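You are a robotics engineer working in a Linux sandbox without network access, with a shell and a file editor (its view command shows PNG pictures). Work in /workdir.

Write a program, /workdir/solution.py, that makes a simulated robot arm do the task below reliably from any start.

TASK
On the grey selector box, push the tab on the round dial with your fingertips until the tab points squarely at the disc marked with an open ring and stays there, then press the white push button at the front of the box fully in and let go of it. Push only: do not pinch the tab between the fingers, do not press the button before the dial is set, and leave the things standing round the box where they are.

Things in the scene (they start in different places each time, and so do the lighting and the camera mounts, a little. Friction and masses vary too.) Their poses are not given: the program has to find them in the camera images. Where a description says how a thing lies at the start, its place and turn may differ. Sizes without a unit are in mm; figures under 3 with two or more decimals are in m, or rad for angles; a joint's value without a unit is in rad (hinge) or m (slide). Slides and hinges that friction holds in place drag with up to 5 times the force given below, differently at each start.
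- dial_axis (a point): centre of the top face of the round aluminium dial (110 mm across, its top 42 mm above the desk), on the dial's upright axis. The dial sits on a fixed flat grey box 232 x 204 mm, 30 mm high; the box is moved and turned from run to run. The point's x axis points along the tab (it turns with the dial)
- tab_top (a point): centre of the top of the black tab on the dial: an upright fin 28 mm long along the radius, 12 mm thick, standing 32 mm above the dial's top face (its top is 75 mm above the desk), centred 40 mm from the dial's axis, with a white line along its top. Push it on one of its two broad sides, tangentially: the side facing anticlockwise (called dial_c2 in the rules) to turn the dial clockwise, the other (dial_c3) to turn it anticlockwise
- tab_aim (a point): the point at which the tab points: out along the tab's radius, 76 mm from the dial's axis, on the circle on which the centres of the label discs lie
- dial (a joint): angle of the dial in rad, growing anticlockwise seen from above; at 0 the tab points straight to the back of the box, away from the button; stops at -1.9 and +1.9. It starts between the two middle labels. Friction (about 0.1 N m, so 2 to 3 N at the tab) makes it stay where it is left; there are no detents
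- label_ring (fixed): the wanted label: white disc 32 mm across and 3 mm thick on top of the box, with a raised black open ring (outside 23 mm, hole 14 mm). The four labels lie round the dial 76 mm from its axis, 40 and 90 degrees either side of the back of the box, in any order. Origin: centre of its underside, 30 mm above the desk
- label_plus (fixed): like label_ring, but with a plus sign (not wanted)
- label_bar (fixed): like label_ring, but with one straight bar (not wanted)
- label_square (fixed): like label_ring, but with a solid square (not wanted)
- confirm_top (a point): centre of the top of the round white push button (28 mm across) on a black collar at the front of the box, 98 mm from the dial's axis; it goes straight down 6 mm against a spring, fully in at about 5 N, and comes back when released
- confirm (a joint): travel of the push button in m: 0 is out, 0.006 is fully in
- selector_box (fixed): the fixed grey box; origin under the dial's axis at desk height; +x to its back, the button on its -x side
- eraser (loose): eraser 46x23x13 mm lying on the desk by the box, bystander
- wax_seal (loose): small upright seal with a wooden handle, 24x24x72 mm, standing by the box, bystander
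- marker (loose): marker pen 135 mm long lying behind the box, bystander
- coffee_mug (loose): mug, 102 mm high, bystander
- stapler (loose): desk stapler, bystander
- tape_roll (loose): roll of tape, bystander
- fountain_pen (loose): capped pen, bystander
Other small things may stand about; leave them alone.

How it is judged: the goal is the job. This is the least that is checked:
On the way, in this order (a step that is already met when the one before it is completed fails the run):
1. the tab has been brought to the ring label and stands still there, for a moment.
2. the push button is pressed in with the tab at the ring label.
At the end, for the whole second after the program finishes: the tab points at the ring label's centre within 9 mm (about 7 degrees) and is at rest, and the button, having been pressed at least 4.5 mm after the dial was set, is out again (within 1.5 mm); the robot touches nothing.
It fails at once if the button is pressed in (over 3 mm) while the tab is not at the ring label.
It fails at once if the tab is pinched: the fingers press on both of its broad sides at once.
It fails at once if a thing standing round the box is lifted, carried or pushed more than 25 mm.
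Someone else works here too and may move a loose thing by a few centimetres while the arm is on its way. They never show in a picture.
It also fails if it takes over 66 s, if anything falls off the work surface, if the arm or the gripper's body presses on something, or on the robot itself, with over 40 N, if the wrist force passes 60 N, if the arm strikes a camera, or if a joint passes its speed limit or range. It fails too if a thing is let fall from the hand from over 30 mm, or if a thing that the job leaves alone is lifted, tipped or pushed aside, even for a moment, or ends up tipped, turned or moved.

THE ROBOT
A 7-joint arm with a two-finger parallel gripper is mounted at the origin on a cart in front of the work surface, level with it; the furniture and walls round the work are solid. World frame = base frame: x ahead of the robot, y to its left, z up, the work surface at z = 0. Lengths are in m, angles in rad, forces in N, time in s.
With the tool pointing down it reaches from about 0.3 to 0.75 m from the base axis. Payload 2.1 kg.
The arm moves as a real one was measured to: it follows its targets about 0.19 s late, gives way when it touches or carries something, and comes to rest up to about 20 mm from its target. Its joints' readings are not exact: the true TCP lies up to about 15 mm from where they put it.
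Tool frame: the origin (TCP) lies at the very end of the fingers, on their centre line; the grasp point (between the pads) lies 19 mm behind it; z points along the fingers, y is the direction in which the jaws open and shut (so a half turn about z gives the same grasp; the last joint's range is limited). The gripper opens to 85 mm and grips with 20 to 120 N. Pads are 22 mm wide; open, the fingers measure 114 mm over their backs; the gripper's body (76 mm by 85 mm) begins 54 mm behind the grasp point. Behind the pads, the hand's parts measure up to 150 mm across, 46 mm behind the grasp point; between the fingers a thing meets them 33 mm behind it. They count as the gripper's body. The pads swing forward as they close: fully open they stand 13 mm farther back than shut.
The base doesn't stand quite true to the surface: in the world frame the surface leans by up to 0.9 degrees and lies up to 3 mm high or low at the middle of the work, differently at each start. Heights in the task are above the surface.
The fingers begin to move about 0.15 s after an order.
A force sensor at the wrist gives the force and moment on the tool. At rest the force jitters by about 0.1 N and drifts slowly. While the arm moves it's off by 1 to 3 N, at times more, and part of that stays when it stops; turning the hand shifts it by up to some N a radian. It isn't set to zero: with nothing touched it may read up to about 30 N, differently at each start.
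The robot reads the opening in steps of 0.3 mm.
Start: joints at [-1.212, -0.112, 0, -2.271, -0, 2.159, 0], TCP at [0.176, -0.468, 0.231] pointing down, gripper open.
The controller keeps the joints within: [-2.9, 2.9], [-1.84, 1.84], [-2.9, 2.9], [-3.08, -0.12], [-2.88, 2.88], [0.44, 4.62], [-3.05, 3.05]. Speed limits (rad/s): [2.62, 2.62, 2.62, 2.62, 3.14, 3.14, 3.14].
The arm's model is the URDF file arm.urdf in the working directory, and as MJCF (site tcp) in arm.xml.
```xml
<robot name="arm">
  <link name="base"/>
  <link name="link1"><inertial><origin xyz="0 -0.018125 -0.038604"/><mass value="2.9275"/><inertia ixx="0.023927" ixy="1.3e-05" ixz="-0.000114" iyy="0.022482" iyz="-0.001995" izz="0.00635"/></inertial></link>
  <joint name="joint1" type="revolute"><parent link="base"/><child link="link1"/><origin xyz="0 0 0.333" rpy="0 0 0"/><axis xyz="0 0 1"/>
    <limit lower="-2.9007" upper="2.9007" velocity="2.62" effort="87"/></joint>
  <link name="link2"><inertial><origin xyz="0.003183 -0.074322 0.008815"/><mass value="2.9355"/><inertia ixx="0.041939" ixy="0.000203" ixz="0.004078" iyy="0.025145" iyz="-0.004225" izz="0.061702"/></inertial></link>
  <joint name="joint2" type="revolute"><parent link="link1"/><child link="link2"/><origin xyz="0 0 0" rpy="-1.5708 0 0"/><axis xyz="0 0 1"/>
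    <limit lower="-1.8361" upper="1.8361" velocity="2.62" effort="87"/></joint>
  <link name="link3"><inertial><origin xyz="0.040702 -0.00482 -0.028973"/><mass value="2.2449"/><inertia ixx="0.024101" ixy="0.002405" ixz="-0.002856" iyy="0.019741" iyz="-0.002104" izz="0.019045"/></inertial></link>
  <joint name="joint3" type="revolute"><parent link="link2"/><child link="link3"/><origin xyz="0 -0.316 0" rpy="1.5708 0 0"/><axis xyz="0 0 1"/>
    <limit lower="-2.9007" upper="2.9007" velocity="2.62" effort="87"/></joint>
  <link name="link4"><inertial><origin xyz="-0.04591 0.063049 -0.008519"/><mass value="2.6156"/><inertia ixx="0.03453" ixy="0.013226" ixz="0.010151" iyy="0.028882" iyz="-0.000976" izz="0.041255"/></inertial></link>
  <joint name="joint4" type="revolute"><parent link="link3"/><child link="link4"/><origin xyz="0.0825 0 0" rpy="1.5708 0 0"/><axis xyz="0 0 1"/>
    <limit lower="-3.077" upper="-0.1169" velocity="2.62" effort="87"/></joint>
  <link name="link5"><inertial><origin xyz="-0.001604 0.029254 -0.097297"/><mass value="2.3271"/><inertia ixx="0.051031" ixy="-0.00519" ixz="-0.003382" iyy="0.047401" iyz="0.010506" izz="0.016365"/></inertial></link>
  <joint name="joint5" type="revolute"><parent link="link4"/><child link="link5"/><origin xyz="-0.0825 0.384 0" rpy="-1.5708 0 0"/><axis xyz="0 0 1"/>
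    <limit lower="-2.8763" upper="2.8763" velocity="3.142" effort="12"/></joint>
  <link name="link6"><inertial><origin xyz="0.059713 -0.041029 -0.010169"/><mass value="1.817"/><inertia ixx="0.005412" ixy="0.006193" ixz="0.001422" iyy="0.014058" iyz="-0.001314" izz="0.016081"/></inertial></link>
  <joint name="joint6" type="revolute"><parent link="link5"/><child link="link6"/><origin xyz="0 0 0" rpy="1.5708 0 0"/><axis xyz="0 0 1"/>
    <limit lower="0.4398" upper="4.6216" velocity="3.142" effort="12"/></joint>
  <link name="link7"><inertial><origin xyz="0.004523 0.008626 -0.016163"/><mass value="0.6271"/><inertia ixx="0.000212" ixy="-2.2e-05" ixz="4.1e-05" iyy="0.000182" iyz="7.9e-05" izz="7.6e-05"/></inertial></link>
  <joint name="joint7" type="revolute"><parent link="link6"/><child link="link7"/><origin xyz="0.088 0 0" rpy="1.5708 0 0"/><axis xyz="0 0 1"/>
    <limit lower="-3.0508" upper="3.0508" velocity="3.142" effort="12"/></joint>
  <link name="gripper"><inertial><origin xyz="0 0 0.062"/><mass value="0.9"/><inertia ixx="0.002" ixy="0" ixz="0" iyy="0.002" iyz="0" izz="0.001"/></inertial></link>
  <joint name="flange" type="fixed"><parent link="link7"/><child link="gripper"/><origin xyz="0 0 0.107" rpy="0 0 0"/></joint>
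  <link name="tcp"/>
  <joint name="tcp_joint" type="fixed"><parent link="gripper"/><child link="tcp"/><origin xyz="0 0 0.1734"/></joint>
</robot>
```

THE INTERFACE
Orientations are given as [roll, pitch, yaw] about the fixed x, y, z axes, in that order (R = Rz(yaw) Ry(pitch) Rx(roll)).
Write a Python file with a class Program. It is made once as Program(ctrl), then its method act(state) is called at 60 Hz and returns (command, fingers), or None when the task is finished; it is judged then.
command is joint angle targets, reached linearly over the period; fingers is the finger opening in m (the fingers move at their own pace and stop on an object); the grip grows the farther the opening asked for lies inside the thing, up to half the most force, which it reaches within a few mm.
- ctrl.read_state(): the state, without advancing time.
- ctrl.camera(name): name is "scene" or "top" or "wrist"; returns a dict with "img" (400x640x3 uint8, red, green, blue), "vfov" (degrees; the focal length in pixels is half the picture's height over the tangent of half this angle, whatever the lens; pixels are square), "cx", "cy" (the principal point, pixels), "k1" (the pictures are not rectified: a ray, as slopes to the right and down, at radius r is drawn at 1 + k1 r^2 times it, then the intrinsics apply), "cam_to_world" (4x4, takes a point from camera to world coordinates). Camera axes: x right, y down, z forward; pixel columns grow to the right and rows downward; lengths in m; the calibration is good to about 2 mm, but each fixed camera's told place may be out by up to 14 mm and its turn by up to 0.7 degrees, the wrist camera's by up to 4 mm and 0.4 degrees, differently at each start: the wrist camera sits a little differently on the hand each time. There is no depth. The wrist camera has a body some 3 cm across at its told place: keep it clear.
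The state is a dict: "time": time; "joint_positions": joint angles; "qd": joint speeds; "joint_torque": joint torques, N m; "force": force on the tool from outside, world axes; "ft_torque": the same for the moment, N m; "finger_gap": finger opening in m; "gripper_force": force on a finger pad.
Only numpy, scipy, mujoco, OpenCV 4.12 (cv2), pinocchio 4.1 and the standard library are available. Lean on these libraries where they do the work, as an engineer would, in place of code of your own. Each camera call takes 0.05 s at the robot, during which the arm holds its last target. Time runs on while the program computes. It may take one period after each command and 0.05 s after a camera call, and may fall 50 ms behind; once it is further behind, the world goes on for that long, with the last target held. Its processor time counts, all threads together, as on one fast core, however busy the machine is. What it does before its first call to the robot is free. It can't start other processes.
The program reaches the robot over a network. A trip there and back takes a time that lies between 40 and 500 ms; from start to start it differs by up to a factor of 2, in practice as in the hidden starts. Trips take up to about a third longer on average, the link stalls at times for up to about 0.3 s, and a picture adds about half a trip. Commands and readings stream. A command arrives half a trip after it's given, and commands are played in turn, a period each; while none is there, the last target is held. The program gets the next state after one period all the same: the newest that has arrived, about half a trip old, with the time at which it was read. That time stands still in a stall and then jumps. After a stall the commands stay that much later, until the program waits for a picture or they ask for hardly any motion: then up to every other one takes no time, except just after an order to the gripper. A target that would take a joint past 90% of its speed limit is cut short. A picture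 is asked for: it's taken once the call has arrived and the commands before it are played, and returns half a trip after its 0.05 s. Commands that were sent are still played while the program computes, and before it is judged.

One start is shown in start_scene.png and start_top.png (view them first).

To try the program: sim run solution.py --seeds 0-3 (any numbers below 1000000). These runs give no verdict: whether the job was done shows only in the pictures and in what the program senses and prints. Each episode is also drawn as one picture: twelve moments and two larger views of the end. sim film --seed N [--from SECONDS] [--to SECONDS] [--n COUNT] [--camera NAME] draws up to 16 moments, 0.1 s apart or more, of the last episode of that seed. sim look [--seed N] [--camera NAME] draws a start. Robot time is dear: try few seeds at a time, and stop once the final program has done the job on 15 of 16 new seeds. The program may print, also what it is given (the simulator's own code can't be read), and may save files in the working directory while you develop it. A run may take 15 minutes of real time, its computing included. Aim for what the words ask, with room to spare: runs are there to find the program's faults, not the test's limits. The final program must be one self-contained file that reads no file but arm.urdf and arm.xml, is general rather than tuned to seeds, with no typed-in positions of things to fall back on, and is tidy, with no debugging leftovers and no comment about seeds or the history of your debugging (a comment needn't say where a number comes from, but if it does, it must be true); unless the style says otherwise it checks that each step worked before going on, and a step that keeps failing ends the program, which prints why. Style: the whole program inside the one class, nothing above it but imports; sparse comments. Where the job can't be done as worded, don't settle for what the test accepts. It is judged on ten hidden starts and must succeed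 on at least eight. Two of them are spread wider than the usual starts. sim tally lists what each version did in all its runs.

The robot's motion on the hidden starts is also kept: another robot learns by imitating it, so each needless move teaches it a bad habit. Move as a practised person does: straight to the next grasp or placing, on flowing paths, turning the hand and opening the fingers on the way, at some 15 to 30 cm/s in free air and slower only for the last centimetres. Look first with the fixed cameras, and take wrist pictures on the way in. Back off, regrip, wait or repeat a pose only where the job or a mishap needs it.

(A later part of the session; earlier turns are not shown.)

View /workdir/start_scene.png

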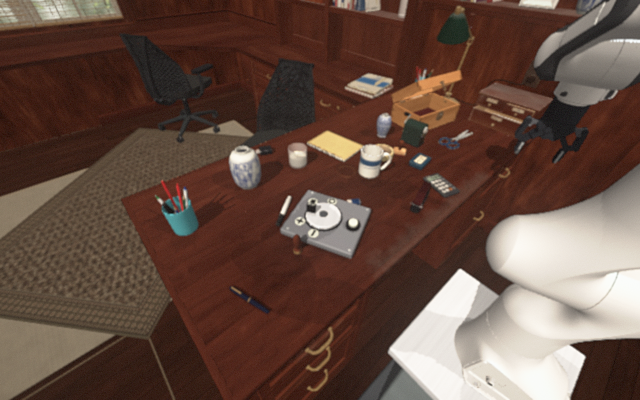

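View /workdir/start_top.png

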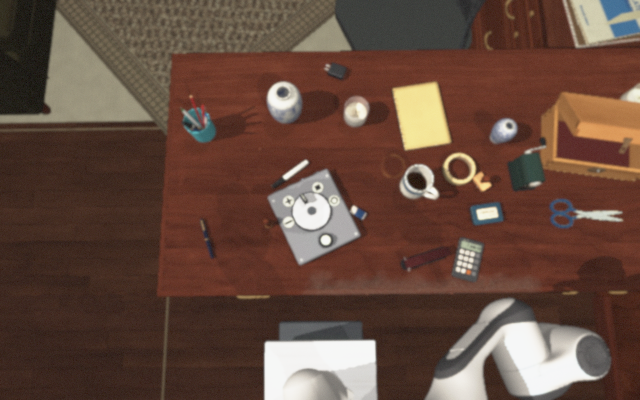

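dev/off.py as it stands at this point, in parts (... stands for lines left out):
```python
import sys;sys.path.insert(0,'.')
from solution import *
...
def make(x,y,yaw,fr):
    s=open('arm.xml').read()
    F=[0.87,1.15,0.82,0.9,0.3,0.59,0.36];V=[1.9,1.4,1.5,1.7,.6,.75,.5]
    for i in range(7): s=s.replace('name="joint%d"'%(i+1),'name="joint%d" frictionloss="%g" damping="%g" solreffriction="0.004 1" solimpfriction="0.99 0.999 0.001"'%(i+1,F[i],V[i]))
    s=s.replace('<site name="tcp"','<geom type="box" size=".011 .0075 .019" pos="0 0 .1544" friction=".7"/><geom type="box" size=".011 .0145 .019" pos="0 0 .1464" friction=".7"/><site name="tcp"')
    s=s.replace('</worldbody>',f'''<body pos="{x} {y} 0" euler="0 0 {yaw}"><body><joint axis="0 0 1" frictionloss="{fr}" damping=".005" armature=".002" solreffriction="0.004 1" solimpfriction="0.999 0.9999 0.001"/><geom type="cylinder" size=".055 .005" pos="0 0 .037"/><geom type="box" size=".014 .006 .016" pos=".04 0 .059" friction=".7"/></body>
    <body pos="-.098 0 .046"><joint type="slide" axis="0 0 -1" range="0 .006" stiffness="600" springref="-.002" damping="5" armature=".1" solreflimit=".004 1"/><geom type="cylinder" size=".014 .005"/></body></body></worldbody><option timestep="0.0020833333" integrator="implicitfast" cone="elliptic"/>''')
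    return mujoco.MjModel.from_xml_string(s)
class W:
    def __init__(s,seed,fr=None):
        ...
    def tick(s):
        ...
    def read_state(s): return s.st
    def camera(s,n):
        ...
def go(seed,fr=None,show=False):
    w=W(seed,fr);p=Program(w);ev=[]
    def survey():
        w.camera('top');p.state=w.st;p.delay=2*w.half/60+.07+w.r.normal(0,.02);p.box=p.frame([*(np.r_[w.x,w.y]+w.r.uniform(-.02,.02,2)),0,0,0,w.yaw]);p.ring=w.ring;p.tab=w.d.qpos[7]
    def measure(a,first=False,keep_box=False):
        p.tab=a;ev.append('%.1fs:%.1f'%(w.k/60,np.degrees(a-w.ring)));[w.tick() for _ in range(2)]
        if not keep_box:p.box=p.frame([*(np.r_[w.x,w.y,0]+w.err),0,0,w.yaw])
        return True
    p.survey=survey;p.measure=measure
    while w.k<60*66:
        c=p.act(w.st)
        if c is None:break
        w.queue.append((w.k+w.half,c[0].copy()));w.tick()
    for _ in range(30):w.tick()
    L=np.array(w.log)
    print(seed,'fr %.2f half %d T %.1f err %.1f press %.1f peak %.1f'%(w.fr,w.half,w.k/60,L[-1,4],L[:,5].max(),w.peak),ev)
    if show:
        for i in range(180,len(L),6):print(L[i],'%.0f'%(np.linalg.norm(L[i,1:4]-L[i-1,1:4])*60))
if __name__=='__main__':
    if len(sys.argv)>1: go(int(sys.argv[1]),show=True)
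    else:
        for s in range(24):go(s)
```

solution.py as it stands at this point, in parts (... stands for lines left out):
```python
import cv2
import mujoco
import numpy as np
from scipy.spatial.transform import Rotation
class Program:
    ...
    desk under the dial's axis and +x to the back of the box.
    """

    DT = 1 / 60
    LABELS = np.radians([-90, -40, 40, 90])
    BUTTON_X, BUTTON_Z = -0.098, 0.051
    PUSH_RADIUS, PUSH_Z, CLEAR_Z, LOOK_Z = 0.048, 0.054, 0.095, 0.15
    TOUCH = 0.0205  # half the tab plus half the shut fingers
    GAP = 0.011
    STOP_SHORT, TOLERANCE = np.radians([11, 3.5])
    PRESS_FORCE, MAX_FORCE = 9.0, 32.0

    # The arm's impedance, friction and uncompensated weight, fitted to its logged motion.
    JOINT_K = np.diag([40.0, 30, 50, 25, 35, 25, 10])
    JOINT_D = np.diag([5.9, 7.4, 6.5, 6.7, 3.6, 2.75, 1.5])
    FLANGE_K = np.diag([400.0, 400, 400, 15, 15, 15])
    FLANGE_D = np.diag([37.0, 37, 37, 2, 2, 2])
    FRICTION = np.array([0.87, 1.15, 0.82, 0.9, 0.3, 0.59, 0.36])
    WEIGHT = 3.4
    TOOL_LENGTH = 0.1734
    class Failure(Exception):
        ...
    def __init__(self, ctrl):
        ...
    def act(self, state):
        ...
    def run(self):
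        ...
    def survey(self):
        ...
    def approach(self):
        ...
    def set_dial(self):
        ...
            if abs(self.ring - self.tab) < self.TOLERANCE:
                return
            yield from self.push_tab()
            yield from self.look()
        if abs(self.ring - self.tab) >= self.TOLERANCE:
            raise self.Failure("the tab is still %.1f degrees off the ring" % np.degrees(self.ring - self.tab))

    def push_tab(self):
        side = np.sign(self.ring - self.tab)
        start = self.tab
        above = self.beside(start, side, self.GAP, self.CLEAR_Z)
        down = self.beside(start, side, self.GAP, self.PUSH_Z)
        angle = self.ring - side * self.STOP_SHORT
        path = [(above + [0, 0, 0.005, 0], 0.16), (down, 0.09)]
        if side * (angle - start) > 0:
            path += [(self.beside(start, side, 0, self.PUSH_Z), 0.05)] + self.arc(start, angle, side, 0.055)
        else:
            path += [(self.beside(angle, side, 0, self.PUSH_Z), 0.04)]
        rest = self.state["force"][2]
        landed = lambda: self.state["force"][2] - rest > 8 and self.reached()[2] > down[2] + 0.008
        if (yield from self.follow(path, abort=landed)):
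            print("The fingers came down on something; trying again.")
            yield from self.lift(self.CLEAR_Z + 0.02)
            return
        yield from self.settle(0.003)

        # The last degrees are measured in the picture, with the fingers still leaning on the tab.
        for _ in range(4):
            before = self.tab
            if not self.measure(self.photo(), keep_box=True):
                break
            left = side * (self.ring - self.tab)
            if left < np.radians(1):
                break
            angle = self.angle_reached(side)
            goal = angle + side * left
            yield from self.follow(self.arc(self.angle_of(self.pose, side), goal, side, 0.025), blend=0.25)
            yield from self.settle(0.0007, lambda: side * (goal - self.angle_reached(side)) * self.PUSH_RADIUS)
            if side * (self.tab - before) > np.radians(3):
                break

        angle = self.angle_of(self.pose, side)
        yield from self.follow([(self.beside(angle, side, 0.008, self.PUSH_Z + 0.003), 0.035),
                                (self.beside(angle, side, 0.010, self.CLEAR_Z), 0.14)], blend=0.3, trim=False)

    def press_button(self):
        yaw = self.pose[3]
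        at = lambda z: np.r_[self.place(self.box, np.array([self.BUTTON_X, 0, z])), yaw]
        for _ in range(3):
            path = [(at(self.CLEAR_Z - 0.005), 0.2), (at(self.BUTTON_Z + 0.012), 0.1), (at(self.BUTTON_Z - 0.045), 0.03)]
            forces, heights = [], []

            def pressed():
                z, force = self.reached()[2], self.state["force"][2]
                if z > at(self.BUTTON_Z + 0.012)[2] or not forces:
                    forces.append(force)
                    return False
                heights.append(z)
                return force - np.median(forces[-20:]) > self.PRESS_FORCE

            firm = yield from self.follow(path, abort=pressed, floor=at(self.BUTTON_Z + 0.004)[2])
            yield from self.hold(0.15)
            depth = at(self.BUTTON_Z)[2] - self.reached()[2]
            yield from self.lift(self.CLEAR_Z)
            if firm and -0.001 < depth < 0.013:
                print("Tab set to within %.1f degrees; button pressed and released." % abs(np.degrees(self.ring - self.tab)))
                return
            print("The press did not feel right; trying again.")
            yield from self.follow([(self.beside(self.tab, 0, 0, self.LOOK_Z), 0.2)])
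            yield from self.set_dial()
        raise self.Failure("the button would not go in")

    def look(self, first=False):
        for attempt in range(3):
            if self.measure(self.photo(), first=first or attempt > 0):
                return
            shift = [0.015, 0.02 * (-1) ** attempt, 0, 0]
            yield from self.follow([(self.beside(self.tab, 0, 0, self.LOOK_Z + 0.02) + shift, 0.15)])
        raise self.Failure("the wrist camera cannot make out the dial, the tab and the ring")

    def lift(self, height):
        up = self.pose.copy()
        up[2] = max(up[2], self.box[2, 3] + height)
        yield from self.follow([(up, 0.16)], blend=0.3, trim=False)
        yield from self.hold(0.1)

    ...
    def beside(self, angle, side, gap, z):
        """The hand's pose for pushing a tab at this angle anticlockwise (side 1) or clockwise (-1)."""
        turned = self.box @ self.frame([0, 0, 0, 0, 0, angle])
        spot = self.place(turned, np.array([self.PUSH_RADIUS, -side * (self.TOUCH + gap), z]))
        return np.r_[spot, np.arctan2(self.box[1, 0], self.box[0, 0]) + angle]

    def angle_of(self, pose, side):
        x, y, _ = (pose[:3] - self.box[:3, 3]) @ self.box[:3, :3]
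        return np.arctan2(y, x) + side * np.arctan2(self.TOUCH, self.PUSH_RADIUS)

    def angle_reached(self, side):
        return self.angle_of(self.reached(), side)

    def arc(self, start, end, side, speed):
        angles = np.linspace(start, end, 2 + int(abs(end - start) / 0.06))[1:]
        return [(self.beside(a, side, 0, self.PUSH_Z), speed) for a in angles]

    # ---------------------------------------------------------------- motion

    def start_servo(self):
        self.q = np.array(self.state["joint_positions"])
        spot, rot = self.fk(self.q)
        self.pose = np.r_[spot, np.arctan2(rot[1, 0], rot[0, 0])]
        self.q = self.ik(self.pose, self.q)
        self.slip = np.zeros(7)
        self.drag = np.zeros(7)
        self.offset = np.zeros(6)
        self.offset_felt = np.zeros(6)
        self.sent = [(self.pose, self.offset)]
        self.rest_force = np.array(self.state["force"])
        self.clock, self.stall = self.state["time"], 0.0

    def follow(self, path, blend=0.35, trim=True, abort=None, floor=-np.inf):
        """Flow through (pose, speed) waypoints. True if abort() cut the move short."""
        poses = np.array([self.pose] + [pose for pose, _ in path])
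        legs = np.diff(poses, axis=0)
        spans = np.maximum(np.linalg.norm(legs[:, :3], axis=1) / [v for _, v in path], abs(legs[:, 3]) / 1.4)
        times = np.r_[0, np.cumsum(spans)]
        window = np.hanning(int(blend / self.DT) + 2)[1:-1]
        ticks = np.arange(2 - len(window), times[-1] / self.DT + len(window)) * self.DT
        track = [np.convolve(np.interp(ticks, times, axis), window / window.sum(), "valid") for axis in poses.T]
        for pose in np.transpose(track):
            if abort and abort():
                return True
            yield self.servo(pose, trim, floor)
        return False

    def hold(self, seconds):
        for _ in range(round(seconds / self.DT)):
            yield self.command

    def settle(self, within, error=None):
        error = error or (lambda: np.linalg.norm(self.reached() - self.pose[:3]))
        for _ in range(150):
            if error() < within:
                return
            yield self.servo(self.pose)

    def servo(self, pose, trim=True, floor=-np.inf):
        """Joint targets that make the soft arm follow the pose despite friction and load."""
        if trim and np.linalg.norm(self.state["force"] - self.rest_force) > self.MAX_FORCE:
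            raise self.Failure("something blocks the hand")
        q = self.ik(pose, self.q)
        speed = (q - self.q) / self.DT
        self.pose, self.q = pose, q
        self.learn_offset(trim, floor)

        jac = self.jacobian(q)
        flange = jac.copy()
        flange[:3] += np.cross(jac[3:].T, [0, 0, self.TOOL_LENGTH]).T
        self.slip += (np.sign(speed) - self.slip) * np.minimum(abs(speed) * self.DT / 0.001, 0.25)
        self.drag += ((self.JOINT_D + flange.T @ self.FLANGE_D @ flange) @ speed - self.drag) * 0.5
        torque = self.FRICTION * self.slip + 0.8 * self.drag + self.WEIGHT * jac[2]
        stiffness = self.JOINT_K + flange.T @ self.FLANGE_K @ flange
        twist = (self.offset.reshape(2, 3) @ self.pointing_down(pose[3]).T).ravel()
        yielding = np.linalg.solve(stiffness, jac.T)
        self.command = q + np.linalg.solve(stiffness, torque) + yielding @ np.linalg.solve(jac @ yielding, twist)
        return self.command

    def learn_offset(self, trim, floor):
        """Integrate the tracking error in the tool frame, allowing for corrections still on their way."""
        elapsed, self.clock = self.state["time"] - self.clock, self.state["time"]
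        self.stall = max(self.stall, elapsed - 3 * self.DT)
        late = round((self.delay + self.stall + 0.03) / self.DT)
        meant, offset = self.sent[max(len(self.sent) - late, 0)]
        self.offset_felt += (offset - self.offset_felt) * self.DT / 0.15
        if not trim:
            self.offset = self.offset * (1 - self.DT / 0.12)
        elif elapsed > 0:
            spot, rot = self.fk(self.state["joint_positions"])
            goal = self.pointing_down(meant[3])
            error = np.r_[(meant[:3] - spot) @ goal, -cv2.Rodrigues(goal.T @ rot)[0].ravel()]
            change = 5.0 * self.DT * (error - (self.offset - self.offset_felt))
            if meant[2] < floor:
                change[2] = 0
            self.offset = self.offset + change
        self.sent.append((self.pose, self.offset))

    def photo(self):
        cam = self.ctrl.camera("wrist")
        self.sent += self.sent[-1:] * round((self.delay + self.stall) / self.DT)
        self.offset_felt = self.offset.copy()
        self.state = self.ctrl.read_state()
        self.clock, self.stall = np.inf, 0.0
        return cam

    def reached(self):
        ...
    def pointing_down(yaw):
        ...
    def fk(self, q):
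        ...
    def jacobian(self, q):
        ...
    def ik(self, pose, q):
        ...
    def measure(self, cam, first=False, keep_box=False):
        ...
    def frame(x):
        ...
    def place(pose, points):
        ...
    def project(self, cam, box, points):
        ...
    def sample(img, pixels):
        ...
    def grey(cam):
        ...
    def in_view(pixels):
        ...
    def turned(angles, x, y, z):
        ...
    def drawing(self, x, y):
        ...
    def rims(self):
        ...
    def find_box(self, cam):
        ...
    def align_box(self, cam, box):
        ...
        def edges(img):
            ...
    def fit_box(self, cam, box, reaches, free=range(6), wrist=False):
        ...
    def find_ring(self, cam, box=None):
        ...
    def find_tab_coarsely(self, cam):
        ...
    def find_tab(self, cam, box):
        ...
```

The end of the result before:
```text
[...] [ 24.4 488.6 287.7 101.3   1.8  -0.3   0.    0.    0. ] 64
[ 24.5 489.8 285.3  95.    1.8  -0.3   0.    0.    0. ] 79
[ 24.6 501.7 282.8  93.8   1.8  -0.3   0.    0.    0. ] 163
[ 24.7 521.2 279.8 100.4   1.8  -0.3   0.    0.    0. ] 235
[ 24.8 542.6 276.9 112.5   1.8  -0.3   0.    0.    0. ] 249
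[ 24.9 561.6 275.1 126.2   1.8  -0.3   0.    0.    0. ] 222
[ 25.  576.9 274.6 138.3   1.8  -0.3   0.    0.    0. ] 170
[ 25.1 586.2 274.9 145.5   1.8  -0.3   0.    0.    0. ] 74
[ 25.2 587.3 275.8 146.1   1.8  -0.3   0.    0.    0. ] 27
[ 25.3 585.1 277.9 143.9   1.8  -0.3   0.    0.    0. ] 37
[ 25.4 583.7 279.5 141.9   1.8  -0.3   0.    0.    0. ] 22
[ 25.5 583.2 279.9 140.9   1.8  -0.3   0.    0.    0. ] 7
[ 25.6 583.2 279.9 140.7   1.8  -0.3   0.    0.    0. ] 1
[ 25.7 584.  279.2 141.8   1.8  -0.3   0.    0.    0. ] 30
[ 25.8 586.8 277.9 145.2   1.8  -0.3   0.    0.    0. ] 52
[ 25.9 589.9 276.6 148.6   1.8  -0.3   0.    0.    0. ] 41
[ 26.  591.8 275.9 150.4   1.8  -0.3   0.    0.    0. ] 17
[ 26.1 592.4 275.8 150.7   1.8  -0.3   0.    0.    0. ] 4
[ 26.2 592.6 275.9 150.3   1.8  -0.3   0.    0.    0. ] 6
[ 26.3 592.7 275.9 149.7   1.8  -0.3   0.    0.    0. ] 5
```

```bash
cd /workdir; python3 - <<'E'
s=open('dev/off.py').read()
s=s.replace('<option timestep','<default><geom solref=".005 1" solimp=".98 .99 .001"/></default><option timestep')
s=s.replace("    if show:","    R.append((w.k/60,abs(L[-1,4]),len(ev)))\n    if show:").replace("def go(","R=[]\ndef go(").replace("for s in range(24):go(s)","for s in range(24):go(s)\n        print(np.mean(R,0).round(2).tolist(),np.max(R,0))").replace("range(180,len(L),6)","range(200,min(len(L),900),6)")
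open('dev/off.py','w').write(s)
s=open('solution.py').read()
s=s.replace('''        self.pose, self.q = pose, q
        self.learn_offset(trim, floor)
''','''        self.accel += ((speed - self.speed) / self.DT - self.accel) * 0.3
        self.pose, self.q, self.speed = pose, q, speed
        self.learn_offset(trim, floor)
''')
s=s.replace('''        self.drag += ((self.JOINT_D + flange.T @ self.FLANGE_D @ flange) @ speed - self.drag) * 0.5
        torque = self.FRICTION * self.slip + 0.8 * self.drag + self.WEIGHT * jac[2]
''','''        torque = np.zeros(7)
        mujoco.mj_crb(self.model, self.data)
        mujoco.mj_mulM(self.model, self.data, torque, self.accel)
        torque += (self.JOINT_D + flange.T @ self.FLANGE_D @ flange) @ speed + self.FRICTION * self.slip + self.WEIGHT * jac[2]
''').replace("mujoco.mj_crb(","mujoco.mj_makeM(")
s=s.replace('''        self.slip = np.zeros(7)
        self.drag = np.zeros(7)
''','''        self.speed, self.accel, self.slip = np.zeros((3, 7))
''')
s=s.replace('''(self.delay + self.stall + 0.03) / self.DT)
        meant, offset = self.sent[max(len(self.sent) - late, 0)]
''','''(self.delay + self.stall) / self.DT)
        meant, offset = self.sent[max(len(self.sent) - late, 0)]
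        pace = np.linalg.norm(meant[:3] - self.sent[max(len(self.sent) - late - 1, 0)][0][:3]) / self.DT
''')
s=s.replace("change = 5.0 * self.DT * (error - (self.offset - self.offset_felt))","gain = 4.0 / (1 + (pace / 0.07) ** 4)\n            change = gain * self.DT * (error - (self.offset - self.offset_felt))")
s=s.replace('''            yield from self.follow(self.arc(self.angle_of(self.pose, side), goal, side, 0.025), blend=0.25)
''','''            nearly = goal - side * min(left / 2, np.radians(3))
            yield from self.follow(self.arc(self.angle_of(self.pose, side), nearly, side, 0.025) + self.arc(nearly, goal, side, 0.008),
                                   blend=0.25, abort=lambda: side * (goal - self.angle_reached(side)) < 0.01)
''')
s=s.replace("blend=0.35, trim","blend=0.45, trim")
open('solution.py','w').write(s)
E
OMP_NUM_THREADS=1 python3 dev/off.py | grep -v '^Tab set'; python3 dev/off.py 3
```

```text
0 fr 0.11 half 8 T 13.7 err 0.0 press 7.0 peak 12.9 ['4.4s:-27.4', '7.3s:-10.6', '9.7s:0.0']
1 fr 0.48 half 5 T 14.1 err 2.0 press 7.0 peak 12.6 ['4.2s:-97.5', '8.4s:-13.4', '10.3s:2.0']
2 fr 0.14 half 7 T 13.8 err 0.7 press 7.1 peak 13.7 ['4.0s:-86.0', '7.9s:-7.7', '10.0s:0.7']
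3 fr 0.33 half 5 T 14.8 err -2.0 press 7.0 peak 16.8 ['3.8s:23.7', '6.8s:10.6', '11.0s:-2.0']
4 fr 0.13 half 5 T 13.9 err 0.5 press 6.9 peak 11.4 ['4.4s:44.3', '7.6s:8.3', '9.8s:0.5']
5 fr 0.21 half 5 T 13.8 err -1.0 press 6.9 peak 12.6 ['4.4s:22.1', '8.3s:8.4', '10.2s:-1.0']
6 fr 0.25 half 6 T 14.3 err 0.7 press 7.0 peak 12.4 ['4.2s:109.5', '7.8s:13.6', '10.5s:0.7']
7 fr 0.19 half 8 T 16.2 err -0.7 press 7.4 peak 23.5 ['4.9s:32.0', '8.9s:13.6', '11.9s:-0.7']
8 fr 0.42 half 5 T 13.5 err 0.6 press 6.9 peak 19.6 ['4.6s:104.8', '8.0s:10.5', '10.0s:0.6']
9 fr 0.41 half 8 T 14.0 err -1.9 press 7.3 peak 15.1 ['4.3s:-81.3', '7.6s:-14.7', '10.1s:-1.9']
10 fr 0.16 half 3 T 13.6 err -0.6 press 6.9 peak 11.7 ['4.0s:90.5', '7.6s:13.5', '9.8s:-0.6']
11 fr 0.11 half 8 T 14.2 err -1.8 press 8.0 peak 20.5 ['4.3s:25.9', '7.7s:7.6', '9.8s:-1.8']
Stopped: something blocks the hand
12 fr 0.17 half 4 T 12.0 err 2.3 press -0.3 peak 32.5 ['4.2s:34.0', '8.9s:23.0']
13 fr 0.20 half 8 T 19.2 err -1.5 press 7.4 peak 15.9 ['5.0s:-107.0', '10.1s:-7.1', '14.9s:-1.5']
14 fr 0.44 half 6 T 16.8 err -1.6 press 6.9 peak 16.2 ['4.2s:95.7', '10.0s:10.9', '13.0s:-1.6']
15 fr 0.12 half 3 T 12.9 err 0.6 press 7.0 peak 12.4 ['4.1s:-87.1', '7.1s:-13.9', '9.1s:0.6']
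16 fr 0.24 half 3 T 13.6 err -2.3 press 6.8 peak 11.8 ['4.0s:44.9', '8.2s:16.1', '10.0s:-2.3']
17 fr 0.25 half 5 T 13.7 err -0.2 press 8.0 peak 20.1 ['3.9s:28.6', '7.1s:13.4', '9.1s:-0.2']
18 fr 0.13 half 6 T 12.8 err -0.4 press 6.9 peak 12.3 ['4.2s:-21.2', '6.8s:-11.8', '9.0s:-0.4']
19 fr 0.12 half 7 T 14.2 err -2.0 press 7.0 peak 12.2 ['4.7s:82.4', '7.8s:14.9', '10.4s:-2.0']
20 fr 0.31 half 3 T 14.8 err -1.2 press 6.8 peak 10.9 ['3.9s:36.4', '6.7s:12.4', '11.0s:-1.2']
21 fr 0.14 half 8 T 14.6 err 1.2 press 7.8 peak 19.1 ['4.5s:-34.8', '7.6s:-13.9', '9.8s:1.2']
22 fr 0.36 half 8 T 17.9 err -0.9 press 7.2 peak 17.7 ['4.2s:88.4', '9.5s:11.3', '14.2s:-0.9']
23 fr 0.15 half 8 T 14.2 err 0.5 press 7.8 peak 19.2 ['4.4s:-33.8', '7.5s:-14.8', '9.8s:0.5']
[14.44, 1.13, 2.96] [19.2  2.3  3. ]
Tab set to within 2.0 degrees; button pressed and released.
3 fr 0.33 half 5 T 14.8 err -2.0 press 7.0 peak 16.8 ['3.8s:23.7', '6.8s:10.6', '11.0s:-2.0']
[  3.4 518.5  57.  150.5  23.7  -0.3   0.    0.    0. ] 56
[  3.5 519.8  58.8 149.5  23.7  -0.3   0.    0.    0. ] 9
[  3.5 520.3  58.9 149.9  23.7  -0.3   0.    0.    0. ] 5
[  3.6 520.4  58.9 150.   23.7  -0.3   0.    0.    0. ] 0
[  3.8 520.4  58.9 150.   23.7  -0.3   0.    0.    0. ] 0
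[  3.9 520.4  58.9 150.   23.7  -0.3   0.    0.    0. ] 0
[  4.  520.4  58.9 150.   23.7  -0.3   0.    0.    0. ] 0
[  4.  520.6  58.9 149.2  23.7  -0.3   0.    0.    0. ] 21
[  4.2 522.1  59.1 143.9  23.7  -0.3   0.    0.    0. ] 83
[  4.2 525.4  59.5 132.   23.7  -0.3   0.    0.    0. ] 150
[  4.3 529.6  59.7 116.   23.7  -0.3   0.    0.    0. ] 168
[  4.5 532.9  59.5 101.2  23.7  -0.3   0.    0.    0. ] 136
[  4.5 534.4  59.1  90.2  23.7  -0.3   0.    0.    0. ] 94
[  4.7 535.3  58.9  82.3  23.7  -0.3   0.    0.    0. ] 73
[  4.8 535.7  58.9  74.8  23.7  -0.3   0.    0.    0. ] 79
[  4.8 535.4  58.7  66.7  23.7  -0.3   0.    0.    0. ] 81
[  5.  535.2  57.4  59.9  23.7  -0.3   0.    0.    0. ] 58
[  5.  535.6  54.   56.7  23.7  -0.3   0.    0.    0. ] 46
[  5.2 536.5  49.5  56.4  22.6  -0.3  -1.6   5.5  -0.3] 28
[  5.2 537.5  49.4  56.5  21.8  -0.3  -1.3   5.2  -0.1] 12
[  5.3 538.5  50.1  56.5  21.8  -0.3  -1.5   5.5   0.1] 11
[  5.5 539.1  50.4  56.5  21.8  -0.3  -1.5   5.6   0.2] 4
[  5.5 539.2  50.5  56.5  21.8  -0.3  -1.5   6.    0.2] 1
[  5.7 539.4  49.8  56.5  21.   -0.3  -1.4   6.1   0.1] 12
[  5.8 539.9  47.9  56.5  19.   -0.3  -1.5   6.    0.3] 23
[  5.8 540.5  45.4  56.5  16.2  -0.3  -1.7   6.    0.5] 26
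[  6.  541.   43.   56.5  13.7  -0.3  -1.8   5.9   0.6] 22
[  6.  541.3  41.4  56.5  11.8  -0.3  -1.9   5.9   0.7] 14
[  6.2 541.4  40.5  56.5  10.9  -0.3  -2.    5.9   0.8] 6
[  6.2 541.4  40.2  56.5  10.6  -0.3  -2.    6.    0.9] 1
[  6.3 541.4  40.2  56.5  10.6  -0.3  -2.1   6.    0.9] 0
[  6.5 541.4  40.2  56.5  10.6  -0.3  -2.1   6.    1. ] 0
[  6.5 541.4  40.2  56.5  10.6  -0.3  -2.1   6.    1. ] 0
[  6.7 541.4  40.2  56.5  10.6  -0.3  -2.1   6.    1. ] 0
[  6.8 541.4  40.2  56.5  10.6  -0.3  -2.1   6.    1. ] 0
[  6.8 541.4  40.2  56.5  10.6  -0.3  -2.1   6.    1. ] 0
[  7.  541.4  40.2  56.5  10.6  -0.3  -2.2   6.    1. ] 0
[  7.  541.5  40.   56.5  10.4  -0.3  -2.3   6.1   1.1] 6
[  7.2 542.   38.6  56.5   8.7  -0.3  -2.5   7.4   1.4] 19
[  7.2 542.6  37.1  56.5   6.9  -0.3  -2.2   7.5   1.3] 13
[  7.3 542.8  36.3  56.5   6.   -0.3  -2.    7.5   1.2] 6
[  7.5 543.   35.9  56.5   5.5  -0.3  -2.1   7.7   1.2] 3
[  7.5 543.   35.8  56.5   5.4  -0.3  -1.9   7.6   1.1] 0
[  7.7 543.   35.8  56.5   5.4  -0.3  -1.8   7.4   1.1] 0
[  7.8 543.   35.8  56.5   5.4  -0.3  -2.    7.9   1.2] 0
[  7.8 543.   35.8  56.5   5.4  -0.3  -2.2   8.1   1.3] 0
[  8.  543.   35.7  56.5   5.2  -0.3  -2.3   8.2   1.4] 2
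[  8.1 543.1  35.4  56.5   4.8  -0.3  -2.4   8.4   1.5] 3
[  8.2 543.2  35.1  56.5   4.5  -0.3  -2.5   8.6   1.6] 2
[  8.2 543.3  35.   56.5   4.4  -0.3  -2.6   8.6   1.7] 1
[  8.3 543.3  34.9  56.5   4.3  -0.3  -2.7   8.7   1.8] 0
[  8.4 543.3  34.9  56.5   4.3  -0.3  -2.8   8.8   1.9] 0
[  8.6 543.3  34.9  56.5   4.3  -0.3  -2.8   8.9   1.9] 0
[  8.7 543.3  34.8  56.5   4.2  -0.3  -2.9   8.9   2. ] 1
[  8.8 543.3  34.7  56.5   4.1  -0.3  -3.    9.1   2.1] 1
[  8.8 543.4  34.6  56.5   3.9  -0.3  -3.1   9.2   2.2] 1
[  8.9 543.4  34.4  56.5   3.7  -0.3  -3.2   9.2   2.3] 2
[  9.1 543.4  34.3  56.5   3.5  -0.3  -3.3   9.3   2.3] 2
[  9.2 543.4  34.   56.5   3.1  -0.3  -3.9   9.3   2.7] 2
[  9.2 543.4  33.8  56.5   2.8  -0.3  -3.9   9.3   2.7] 2
[  9.3 543.5  33.6  56.5   2.4  -0.3  -3.8   9.3   2.7] 2
[  9.4 543.5  33.4  56.4   2.1  -0.3  -3.7   9.3   2.7] 2
[  9.6 543.5  33.2  56.4   1.8  -0.3  -3.7   9.3   2.7] 2
[  9.7 543.6  32.6  56.4   1.   -0.3  -3.5   9.    2.4] 7
[  9.8 543.8  31.9  56.3   0.   -0.3  -3.8  10.2   2.6] 8
[  9.8 544.2  31.2  56.2  -0.9  -0.3   0.    0.    0. ] 7
[  9.9 544.6  30.6  56.   -1.7  -0.3  -2.9   8.7   2.1] 7
[ 10.1 544.9  30.3  56.   -2.   -0.3  -2.4   7.1   1.5] 2
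[ 10.2 545.   30.3  56.   -2.   -0.3   0.    0.    0. ] 6
[ 10.2 546.1  31.4  56.9  -2.   -0.3   0.    0.    0. ] 28
[ 10.3 546.9  35.1  58.9  -2.   -0.3   0.    0.    0. ] 55
[ 10.4 546.9  38.6  67.   -2.   -0.3   0.    0.    0. ] 118
[ 10.6 547.   40.6  81.6  -2.   -0.3   0.    0.    0. ] 158
[ 10.7 547.2  41.5  95.2  -2.   -0.3   0.    0.    0. ] 107
[ 10.8 547.1  41.7 100.1  -2.   -0.3   0.    0.    0. ] 11
[ 10.8 546.6  41.6  99.9  -2.   -0.3   0.    0.    0. ] 4
[ 10.9 546.4  41.6  99.8  -2.   -0.3   0.    0.    0. ] 1
[ 11.1 546.4  41.6  99.8  -2.   -0.3   0.    0.    0. ] 0
[ 11.2 546.4  41.6  99.8  -2.   -0.3   0.    0.    0. ] 0
[ 11.2 545.8  41.6  99.4  -2.   -0.3   0.    0.    0. ] 23
[ 11.3 540.3  39.7  97.4  -2.   -0.3   0.    0.    0. ] 93
[ 11.4 527.4  33.1  94.8  -2.   -0.3   0.    0.    0. ] 183
[ 11.6 509.2  23.3  93.1  -2.   -0.3   0.    0.    0. ] 216
[ 11.7 490.5  13.3  92.3  -2.   -0.3   0.    0.    0. ] 207
[ 11.8 472.7   4.2  92.1  -2.   -0.3   0.    0.    0. ] 197
[ 11.8 455.1  -4.4  91.7  -2.   -0.3   0.    0.    0. ] 195
[ 11.9 437.5 -13.   91.2  -2.   -0.3   0.    0.    0. ] 194
[ 12.1 421.4 -20.9  89.8  -2.   -0.3   0.    0.    0. ] 163
[ 12.2 410.9 -26.1  85.8  -2.   -0.3   0.    0.    0. ] 100
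[ 12.2 407.4 -27.6  78.5  -2.   -0.3   0.    0.    0. ] 85
[ 12.3 407.4 -27.6  69.2  -2.   -0.3   0.    0.    0. ] 94
[ 12.4 407.1 -27.5  61.3  -2.   -0.3   0.    0.    0. ] 65
[ 12.6 406.9 -27.5  56.9  -2.   -0.3   0.    0.    0. ] 32
[ 12.7 407.  -27.5  54.6  -2.   -0.3   0.    0.    0. ] 20
[ 12.8 407.1 -27.5  52.5  -2.   -0.3   0.    0.    0. ] 21
[ 12.8 407.2 -27.5  50.5  -2.    0.6  -0.4   0.    1.5] 19
[ 12.9 407.4 -27.5  48.8  -2.    2.2  -0.8   0.    2.5] 15
[ 13.1 407.6 -27.5  47.4  -2.    3.6  -1.    0.1   3.4] 15
[ 13.2 407.9 -27.6  45.8  -2.    5.2  -1.2   0.1   4.3] 17
[ 13.2 408.2 -27.6  44.2  -2.    6.7  -2.3   0.1   9.3] 14
[ 13.3 408.8 -27.6  44.1  -2.    6.8  -2.9   0.2  10.3] 6
[ 13.4 409.3 -27.6  44.   -2.    6.9  -3.2   0.2  11.9] 6
[ 13.6 409.9 -27.7  43.9  -2.    7.   -3.    0.2  12.1] 7
[ 13.7 410.6 -27.7  44.1  -2.    6.8  -2.9   0.2  10.2] 7
[ 13.8 411.  -27.8  45.8  -2.    5.1  -0.1   0.1   3.9] 36
[ 13.8 410.5 -27.8  54.1  -2.   -0.3   0.    0.    0. ] 113
[ 13.9 408.6 -27.7  67.5  -2.   -0.3   0.    0.    0. ] 144
[ 14.1 407.1 -27.7  82.   -2.   -0.3   0.    0.    0. ] 145
[ 14.2 406.8 -27.7  94.4  -2.   -0.3   0.    0.    0. ] 98
[ 14.2 407.2 -27.7  98.8  -2.   -0.3   0.    0.    0. ] 8
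[ 14.3 406.8 -27.7  98.7  -2.   -0.3   0.    0.    0. ] 2
[ 14.4 406.7 -27.7  98.7  -2.   -0.3   0.    0.    0. ] 0
[ 14.6 406.7 -27.7  98.7  -2.   -0.3   0.    0.    0. ] 0
[ 14.7 406.7 -27.7  98.7  -2.   -0.3   0.    0.    0. ] 0
[ 14.8 406.7 -27.7  98.7  -2.   -0.3   0.    0.    0. ] 0
```

```bash
cd /workdir; python3 - <<'E'
s=open('solution.py').read()
a=s.index("    def push_tab(self):");b=s.index("    def look(self")
s=s[:a]+'''    def push_tab(self):
        side = np.sign(self.ring - self.tab)
        start = self.tab
        above = self.beside(start, side, self.GAP, self.CLEAR_Z + 0.005)
        down = self.beside(start, side, self.GAP, self.PUSH_Z)
        angle = self.ring - side * self.STOP_SHORT
        path = [(above, 0.16), (down, 0.09)]
        if side * (angle - start) > 0:
            path += [(self.beside(start, side, 0, self.PUSH_Z), 0.05)] + self.arc(start, angle, side, 0.05)
        else:
            path += [(self.beside(angle, side, 0, self.PUSH_Z), 0.04)]
        rest = self.state["force"][2]
        if (yield from self.follow(path, abort=lambda: self.state["force"][2] - rest > 9)):
            print("The fingers came down on something; trying again.")
            yield from self.lift(self.CLEAR_Z + 0.02)
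            return
        yield from self.lean(side, angle, np.radians(3))

        # The last degrees are measured in a picture, with the fingers still leaning on the tab.
        for _ in range(4):
            if not self.measure(self.photo(), keep_box=True):
                break
            left = side * (self.ring - self.tab)
            if left < np.radians(1):
                break
            touching = side * (self.tab - start) > np.radians(2)
            if not touching:
                left = min(left, np.radians(6))
            goal = self.angle_of(self.reached(), side) + side * left
            nearly = goal - side * min(left / 2, np.radians(3))
            path = self.arc(self.angle_of(self.pose, side), nearly, side, 0.025) + self.arc(nearly, goal, side, 0.01)
            yield from self.follow(path, blend=0.25)
            yield from self.lean(side, goal, np.radians(1))
            if touching:
                break

        angle = self.angle_of(self.pose, side)
        yield from self.follow([(self.beside(angle, side, 0.008, self.PUSH_Z + 0.003), 0.035),
                                (self.beside(angle, side, 0.010, self.CLEAR_Z), 0.14)], blend=0.3, trim=False)

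    def lean(self, side, angle, within):
        """Let the load build up until the hand has come round to the angle."""
        for _ in range(240):
            if side * (angle - self.angle_of(self.reached(), side)) < within:
                return
            yield self.servo(self.pose)

    def press_button(self):
        for _ in range(3):
            at = lambda z: np.r_[self.place(self.box, np.array([self.BUTTON_X, 0, z])), self.pose[3]]
            top = at(self.BUTTON_Z)
            yield from self.follow([(at(self.CLEAR_Z - 0.005), 0.2), (at(self.BUTTON_Z + 0.01), 0.11), (top, 0.05)])
            rest = np.median(self.lifts[-20:])
            while self.state["force"][2] - rest < self.PRESS_FORCE and self.load[2] < 22:
                self.load = self.load + [0, 0, 16 * self.DT]
                yield self.servo(top, trim=None)
            for _ in range(10):
                yield self.servo(top, trim=None)
            force, depth = self.state["force"][2] - rest, top[2] - self.reached()[2]
            yield from self.lift(self.CLEAR_Z)
            if force > self.PRESS_FORCE - 1 and -0.001 < depth < 0.013:
                print("Tab set to within %.1f degrees; button pressed with %.0f N and released."
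                      % (abs(np.degrees(self.ring - self.tab)), force))
                return
            print("The press did not feel right (%.0f N, %.0f mm deep); trying again." % (force, 1000 * depth))
            yield from self.follow([(self.beside(self.tab, 0, 0, self.LOOK_Z), 0.2)])
            yield from self.set_dial()
        raise self.Failure("the button would not go in")

'''+s[b:]
s=s.replace('''        yield from self.hold(0.1)
''','')
s=s.replace("self.box[0, 0]) + angle]","self.box[0, 0]) + angle + side * self.LEAD]")
s=s.replace('''    TOUCH = 0.0205  # half the tab plus half the shut fingers
''','''    TOUCH = 0.0213  # from the tab's middle to that of the shut fingers leaning on it
    LEAD = np.radians(7)  # the hand is turned a little ahead of the tab, so it bears on the outer end
''')
s=s.replace('''    def angle_reached(self, side):
        return self.angle_of(self.reached(), side)

''','')
a=s.index("    def hold(self");b=s.index("    def photo(self")
s=s[:a]+'''    def servo(self, pose, trim=True):
        """Joint targets that make the soft arm follow the pose despite its friction and load."""
        if trim is not False and np.linalg.norm(self.state["force"] - self.rest_force) > self.MAX_FORCE:
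            raise self.Failure("something blocks the hand")
        q = self.ik(pose, self.q)
        speed = (q - self.q) / self.DT
        self.accel += ((speed - self.speed) / self.DT - self.accel) * 0.3
        self.slip += (np.sign(speed) - self.slip) * np.minimum(abs(speed) * self.DT / 0.001, 0.25)
        self.pose, self.q, self.speed = pose, q, speed
        self.update_load(trim)
        self.lifts.append(self.state["force"][2])

        jac = self.jacobian(q)
        flange = jac.copy()
        flange[:3] += np.cross(jac[3:].T, [0, 0, self.TOOL_LENGTH]).T
        torque = np.zeros(7)
        mujoco.mj_makeM(self.model, self.data)
        mujoco.mj_mulM(self.model, self.data, torque, self.accel)
        torque += (self.JOINT_D + flange.T @ self.FLANGE_D @ flange) @ speed + self.FRICTION * self.slip
        torque += jac[:3].T @ (self.pointing_down(pose[3]) @ self.load + [0, 0, self.WEIGHT])
        return q + np.linalg.solve(self.JOINT_K + flange.T @ self.FLANGE_K @ flange, torque)

    def update_load(self, trim):
        """Integrate the tracking error into a force in the tool frame, allowing for what is still on its way."""
        elapsed, self.clock = self.state["time"] - self.clock, self.state["time"]
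        self.stall = max(self.stall, elapsed - 3 * self.DT)
        index = max(len(self.sent) - round((self.delay + self.stall) / self.DT), 1)
        (earlier, _), (meant, load) = self.sent[index - 1:index + 1]
        self.load_felt += (load - self.load_felt) * self.DT / 0.15
        if trim is False:
            self.load = self.load * (1 - self.DT / 0.1)
        elif trim and elapsed > 0:
            error = (meant[:3] - self.reached()) @ self.pointing_down(meant[3])
            pace = np.linalg.norm(meant[:3] - earlier[:3]) / self.DT
            gain = np.array([1.5, 5, 1.5]) / (1 + (pace / 0.07) ** 4)
            change = gain * self.DT * (400 * error - (self.load - self.load_felt))
            self.load = np.clip(self.load + change, -self.MAX_LOAD, self.MAX_LOAD)
        self.sent.append((self.pose, self.load))

'''+s[b:]
s=s.replace("self.offset_felt = self.offset.copy()","self.load_felt = self.load.copy()")
s=s.replace('''        self.offset = np.zeros(6)
        self.offset_felt = np.zeros(6)
        self.sent = [(self.pose, self.offset)]
''','''        self.load, self.load_felt = np.zeros((2, 3))
        self.sent, self.lifts = [(self.pose, self.load)] * 2, []
''')
s=s.replace(", floor=-np.inf):","):").replace("self.servo(pose, trim, floor)","self.servo(pose, trim)")
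s=s.replace("PRESS_FORCE, MAX_FORCE = 9.0, 32.0","PRESS_FORCE, MAX_FORCE = 8.0, 35.0\n    MAX_LOAD = np.array([2.0, 22, 2])")
open('solution.py','w').write(s)
E
OMP_NUM_THREADS=1 python3 dev/off.py | grep -v '^Tab set'; python3 dev/off.py 3
```

```text
0 fr 0.11 half 8 T 13.4 err 0.0 press 6.9 peak 11.8 ['4.4s:-27.4', '7.3s:-9.8', '9.4s:0.0']
1 fr 0.48 half 5 T 13.8 err 1.0 press 7.0 peak 19.3 ['4.2s:-97.5', '7.9s:-11.3', '10.0s:1.0']
2 fr 0.14 half 7 T 13.3 err -0.2 press 6.9 peak 11.6 ['4.0s:-86.0', '7.4s:-7.5', '9.5s:-0.2']
3 fr 0.33 half 5 T 13.1 err 0.2 press 6.9 peak 11.3 ['3.8s:23.7', '7.2s:9.7', '9.1s:0.2']
4 fr 0.13 half 5 T 12.9 err 0.9 press 7.1 peak 13.3 ['4.4s:44.3', '6.9s:8.9', '8.8s:0.9']
5 fr 0.21 half 5 T 12.8 err -0.7 press 6.7 peak 9.8 ['4.4s:22.1', '7.1s:8.8', '9.1s:-0.7']
6 fr 0.25 half 6 T 13.9 err 0.8 press 6.9 peak 23.7 ['4.2s:109.5', '7.9s:13.2', '10.0s:0.8']
7 fr 0.19 half 8 T 14.4 err -2.7 press 6.9 peak 11.7 ['4.9s:32.0', '8.2s:16.1', '10.3s:-2.7']
8 fr 0.42 half 5 T 13.8 err 0.6 press 6.8 peak 17.2 ['4.6s:104.8', '8.2s:9.8', '10.2s:0.6']
9 fr 0.41 half 8 T 13.8 err -1.5 press 6.9 peak 21.9 ['4.3s:-81.3', '7.7s:-15.7', '10.1s:-1.5']
10 fr 0.16 half 3 T 13.1 err -2.2 press 6.7 peak 9.4 ['4.0s:90.5', '7.4s:14.0', '9.4s:-2.2']
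11 fr 0.11 half 8 T 13.9 err -0.3 press 7.2 peak 14.2 ['4.3s:25.9', '7.5s:7.7', '9.6s:-0.3']
12 fr 0.17 half 4 T 13.8 err -2.3 press 6.8 peak 10.0 ['4.2s:34.0', '7.9s:13.8', '9.8s:-2.3']
13 fr 0.20 half 8 T 15.0 err 3.2 press 7.3 peak 14.7 ['5.0s:-107.0', '8.8s:-7.3', '10.9s:3.2']
14 fr 0.44 half 6 T 13.6 err -1.6 press 6.8 peak 12.0 ['4.2s:95.7', '7.7s:14.8', '9.8s:-1.6']
15 fr 0.12 half 3 T 12.8 err 1.7 press 6.7 peak 9.3 ['4.1s:-87.1', '7.2s:-13.6', '9.2s:1.7']
16 fr 0.24 half 3 T 12.7 err -2.4 press 7.0 peak 12.4 ['4.0s:44.9', '6.7s:18.8', '8.8s:-2.4']
17 fr 0.25 half 5 T 13.4 err -1.3 press 7.5 peak 16.2 ['3.9s:28.6', '7.1s:13.3', '9.1s:-1.3']
18 fr 0.13 half 6 T 12.7 err 0.0 press 6.8 peak 10.8 ['4.2s:-21.2', '6.8s:-11.9', '8.9s:0.0']
19 fr 0.12 half 7 T 14.1 err -3.1 press 6.9 peak 11.0 ['4.7s:82.4', '7.9s:14.5', '10.3s:-3.1']
20 fr 0.31 half 3 T 12.3 err -2.4 press 6.7 peak 9.4 ['3.9s:36.4', '6.7s:11.7', '8.4s:-2.4']
21 fr 0.14 half 8 T 14.1 err 1.6 press 7.4 peak 15.3 ['4.5s:-34.8', '7.6s:-14.1', '9.8s:1.6']
22 fr 0.36 half 8 T 22.4 err -0.2 press 7.2 peak 16.6 ['4.2s:88.4', '7.8s:14.2', '10.2s:-4.7', '12.2s:-4.7', '13.4s:-4.7', '17.5s:-0.4', '18.8s:-0.2']
23 fr 0.15 half 8 T 13.9 err 1.4 press 7.5 peak 16.4 ['4.4s:-33.8', '7.4s:-15.1', '9.7s:1.4']
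[13.87, 1.34, 3.17] [22.4  3.2  7. ]
Tab set to within 0.2 degrees; button pressed with 9 N and released.
3 fr 0.33 half 5 T 13.1 err 0.2 press 6.9 peak 11.3 ['3.8s:23.7', '7.2s:9.7', '9.1s:0.2']
[  3.4 518.3  57.7 150.5  23.7  -0.3   0.    0.    0. ] 58
[  3.5 519.6  59.6 149.5  23.7  -0.3   0.    0.    0. ] 9
[  3.5 520.1  59.7 149.9  23.7  -0.3   0.    0.    0. ] 5
[  3.6 520.2  59.7 150.   23.7  -0.3   0.    0.    0. ] 0
[  3.8 520.2  59.7 150.   23.7  -0.3   0.    0.    0. ] 0
[  3.9 520.2  59.7 150.   23.7  -0.3   0.    0.    0. ] 0
[  4.  520.3  59.7 150.   23.7  -0.3   0.    0.    0. ] 0
[  4.  520.5  59.7 149.2  23.7  -0.3   0.    0.    0. ] 21
[  4.2 522.   59.9 143.9  23.7  -0.3   0.    0.    0. ] 83
[  4.2 525.4  60.3 132.   23.7  -0.3   0.    0.    0. ] 150
[  4.3 529.7  60.5 115.9  23.7  -0.3   0.    0.    0. ] 169
[  4.5 533.   60.3 101.   23.7  -0.3   0.    0.    0. ] 137
[  4.5 534.6  59.8  89.9  23.7  -0.3   0.    0.    0. ] 95
[  4.7 535.4  59.6  82.   23.7  -0.3   0.    0.    0. ] 74
[  4.8 535.8  59.6  74.4  23.7  -0.3   0.    0.    0. ] 79
[  4.8 535.6  59.4  66.2  23.7  -0.3   0.    0.    0. ] 82
[  5.  535.4  58.1  59.2  23.7  -0.3   0.    0.    0. ] 60
[  5.  535.7  54.8  55.8  23.7  -0.3   0.    0.    0. ] 46
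[  5.2 536.6  50.6  55.5  22.6  -0.3  -1.6   5.5  -0.3] 24
[  5.2 537.5  50.6  55.5  22.1  -0.3  -1.3   5.1  -0.1] 12
[  5.3 538.6  51.3  55.6  22.1  -0.3  -1.5   5.6  -0. ] 11
[  5.5 539.3  51.7  55.6  22.1  -0.3  -1.4   6.   -0.1] 6
[  5.5 539.6  51.6  55.6  21.9  -0.3  -1.1   6.1  -0.3] 3
[  5.7 539.9  50.8  55.6  21.   -0.3  -0.6   6.3  -0.5] 14
[  5.8 540.4  48.9  55.6  18.9  -0.3  -0.4   6.3  -0.5] 23
[  5.8 541.   46.6  55.6  16.3  -0.3  -0.4   6.2  -0.5] 24
[  6.  541.4  44.4  55.6  14.   -0.3  -0.4   6.1  -0.5] 19
[  6.  541.6  42.9  55.6  12.4  -0.3  -0.4   6.1  -0.5] 13
[  6.2 541.7  41.9  55.6  11.4  -0.3  -0.4   6.1  -0.5] 8
[  6.2 541.8  41.4  55.6  10.8  -0.3  -0.4   6.1  -0.5] 4
[  6.3 541.8  41.1  55.6  10.6  -0.3  -0.4   6.1  -0.5] 2
[  6.5 541.8  41.   55.6  10.4  -0.3  -0.5   6.1  -0.6] 1
[  6.5 541.8  40.9  55.6  10.3  -0.3  -0.5   6.1  -0.6] 1
[  6.7 541.9  40.8  55.6  10.2  -0.3  -0.5   6.1  -0.6] 1
[  6.8 541.9  40.6  55.6  10.   -0.3  -0.5   6.1  -0.6] 2
[  6.8 541.9  40.4  55.6   9.8  -0.3  -0.5   6.1  -0.6] 1
[  7.  541.9  40.3  55.6   9.7  -0.3  -0.5   6.1  -0.6] 1
[  7.  541.9  40.2  55.6   9.6  -0.3  -0.5   6.1  -0.6] 1
[  7.2 541.9  40.1  55.6   9.5  -0.3  -0.5   6.1  -0.6] 1
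[  7.2 541.9  40.   55.6   9.4  -0.3  -0.5   6.1  -0.6] 1
[  7.3 541.9  40.   55.6   9.4  -0.3  -0.5   6.1  -0.6] 0
[  7.5 542.   39.7  55.6   9.1  -0.3  -0.6   6.2  -0.5] 7
[  7.5 542.5  38.1  55.6   7.1  -0.3  -0.6   6.3  -0.3] 24
[  7.7 543.1  35.4  55.6   4.1  -0.3  -0.5   6.1  -0.3] 26
[  7.8 543.4  33.5  55.6   1.9  -0.3  -0.3   6.1  -0.4] 15
[  7.8 543.6  32.5  55.6   0.7  -0.3  -0.2   6.1  -0.4] 8
[  8.  543.7  32.1  55.6   0.3  -0.3  -0.2   6.1  -0.5] 2
[  8.1 543.7  32.1  55.6   0.2  -0.3  -0.2   6.2  -0.5] 0
[  8.2 543.7  32.1  55.6   0.2  -0.3  -0.2   2.8  -0.9] 0
[  8.2 544.2  32.1  55.9   0.2  -0.3   0.    0.    0. ] 13
[  8.3 545.4  34.1  57.1   0.2  -0.3   0.    0.    0. ] 37
[  8.4 546.3  38.1  59.9   0.2  -0.3   0.    0.    0. ] 63
[  8.6 546.6  41.1  69.3   0.2  -0.3   0.    0.    0. ] 129
[  8.7 546.9  42.4  84.4   0.2  -0.3   0.    0.    0. ] 155
[  8.8 547.2  42.9  96.8   0.2  -0.3   0.    0.    0. ] 90
[  8.8 547.1  42.9 100.1   0.2  -0.3   0.    0.    0. ] 3
[  8.9 546.6  42.9  99.9   0.2  -0.3   0.    0.    0. ] 3
[  9.1 546.5  42.9  99.8   0.2  -0.3   0.    0.    0. ] 1
[  9.2 546.4  42.9  99.8   0.2  -0.3   0.    0.    0. ] 0
[  9.2 546.4  42.9  99.8   0.2  -0.3   0.    0.    0. ] 0
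[  9.3 545.4  42.7  99.2   0.2  -0.3   0.    0.    0. ] 33
[  9.4 538.7  40.1  97.3   0.2  -0.3   0.    0.    0. ] 110
[  9.6 524.5  32.6  95.3   0.2  -0.3   0.    0.    0. ] 194
[  9.7 505.8  22.5  94.    0.2  -0.3   0.    0.    0. ] 218
[  9.8 487.2  12.5  93.6   0.2  -0.3   0.    0.    0. ] 205
[  9.8 469.4   3.5  93.3   0.2  -0.3   0.    0.    0. ] 197
[  9.9 451.8  -5.1  92.9   0.2  -0.3   0.    0.    0. ] 196
[ 10.1 434.2 -13.7  92.2   0.2  -0.3   0.    0.    0. ] 193
[ 10.2 418.7 -21.4  90.5   0.2  -0.3   0.    0.    0. ] 155
[ 10.2 409.3 -26.2  85.6   0.2  -0.3   0.    0.    0. ] 97
[ 10.3 406.6 -27.2  77.2   0.2  -0.3   0.    0.    0. ] 97
[ 10.4 406.7 -27.2  66.8   0.2  -0.3   0.    0.    0. ] 104
[ 10.6 406.4 -27.2  58.    0.2  -0.3   0.    0.    0. ] 73
[ 10.7 406.2 -27.2  53.1   0.2  -0.3   0.    0.    0. ] 33
[ 10.8 406.4 -27.2  51.6   0.2  -0.3   0.    0.    0. ] 4
[ 10.8 406.7 -27.2  51.7   0.2  -0.3   0.    0.    0. ] 2
[ 10.9 406.7 -27.2  51.7   0.2  -0.3   0.    0.    0. ] 0
[ 11.1 406.5 -27.2  51.4   0.2  -0.3   0.    0.    0. ] 8
[ 11.2 406.3 -27.2  50.6   0.2   0.4   0.7  -0.    1.4] 8
[ 11.2 406.1 -27.2  49.8   0.2   1.3   1.1  -0.1   1.9] 10
[ 11.3 405.9 -27.2  48.7   0.2   2.3   1.3  -0.1   2.6] 11
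[ 11.4 405.6 -27.2  47.5   0.2   3.5   1.6  -0.1   3.3] 12
[ 11.6 405.3 -27.1  46.3   0.2   4.7   1.8  -0.1   4. ] 12
[ 11.7 404.9 -27.1  45.2   0.2   5.8   1.9  -0.1   4.7] 13
[ 11.8 404.5 -27.1  44.3   0.2   6.6   0.8  -0.    8.5] 5
[ 11.8 404.4 -27.1  44.2   0.2   6.7   0.4  -0.    9. ] 1
[ 11.9 404.2 -27.1  44.    0.2   6.8   0.7  -0.   10.3] 4
[ 12.1 404.1 -27.1  43.8   0.2   6.9   0.1   0.   11.2] 0
[ 12.2 404.1 -27.1  43.8   0.2   6.9  -0.4   0.   11.1] 1
[ 12.2 404.4 -27.1  46.1   0.2   4.7  -0.4   0.1   3.6] 49
[ 12.3 404.4 -27.1  57.2   0.2  -0.3   0.    0.    0. ] 153
[ 12.4 405.2 -27.2  76.3   0.2  -0.3   0.    0.    0. ] 204
[ 12.6 407.1 -27.3  93.6   0.2  -0.3   0.    0.    0. ] 136
[ 12.7 407.9 -27.4  99.9   0.2  -0.3   0.    0.    0. ] 18
[ 12.8 407.4 -27.4  99.8   0.2  -0.3   0.    0.    0. ] 5
[ 12.8 407.2 -27.4  99.8   0.2  -0.3   0.    0.    0. ] 1
[ 12.9 407.2 -27.4  99.8   0.2  -0.3   0.    0.    0. ] 0
[ 13.1 407.2 -27.4  99.8   0.2  -0.3   0.    0.    0. ] 0
```

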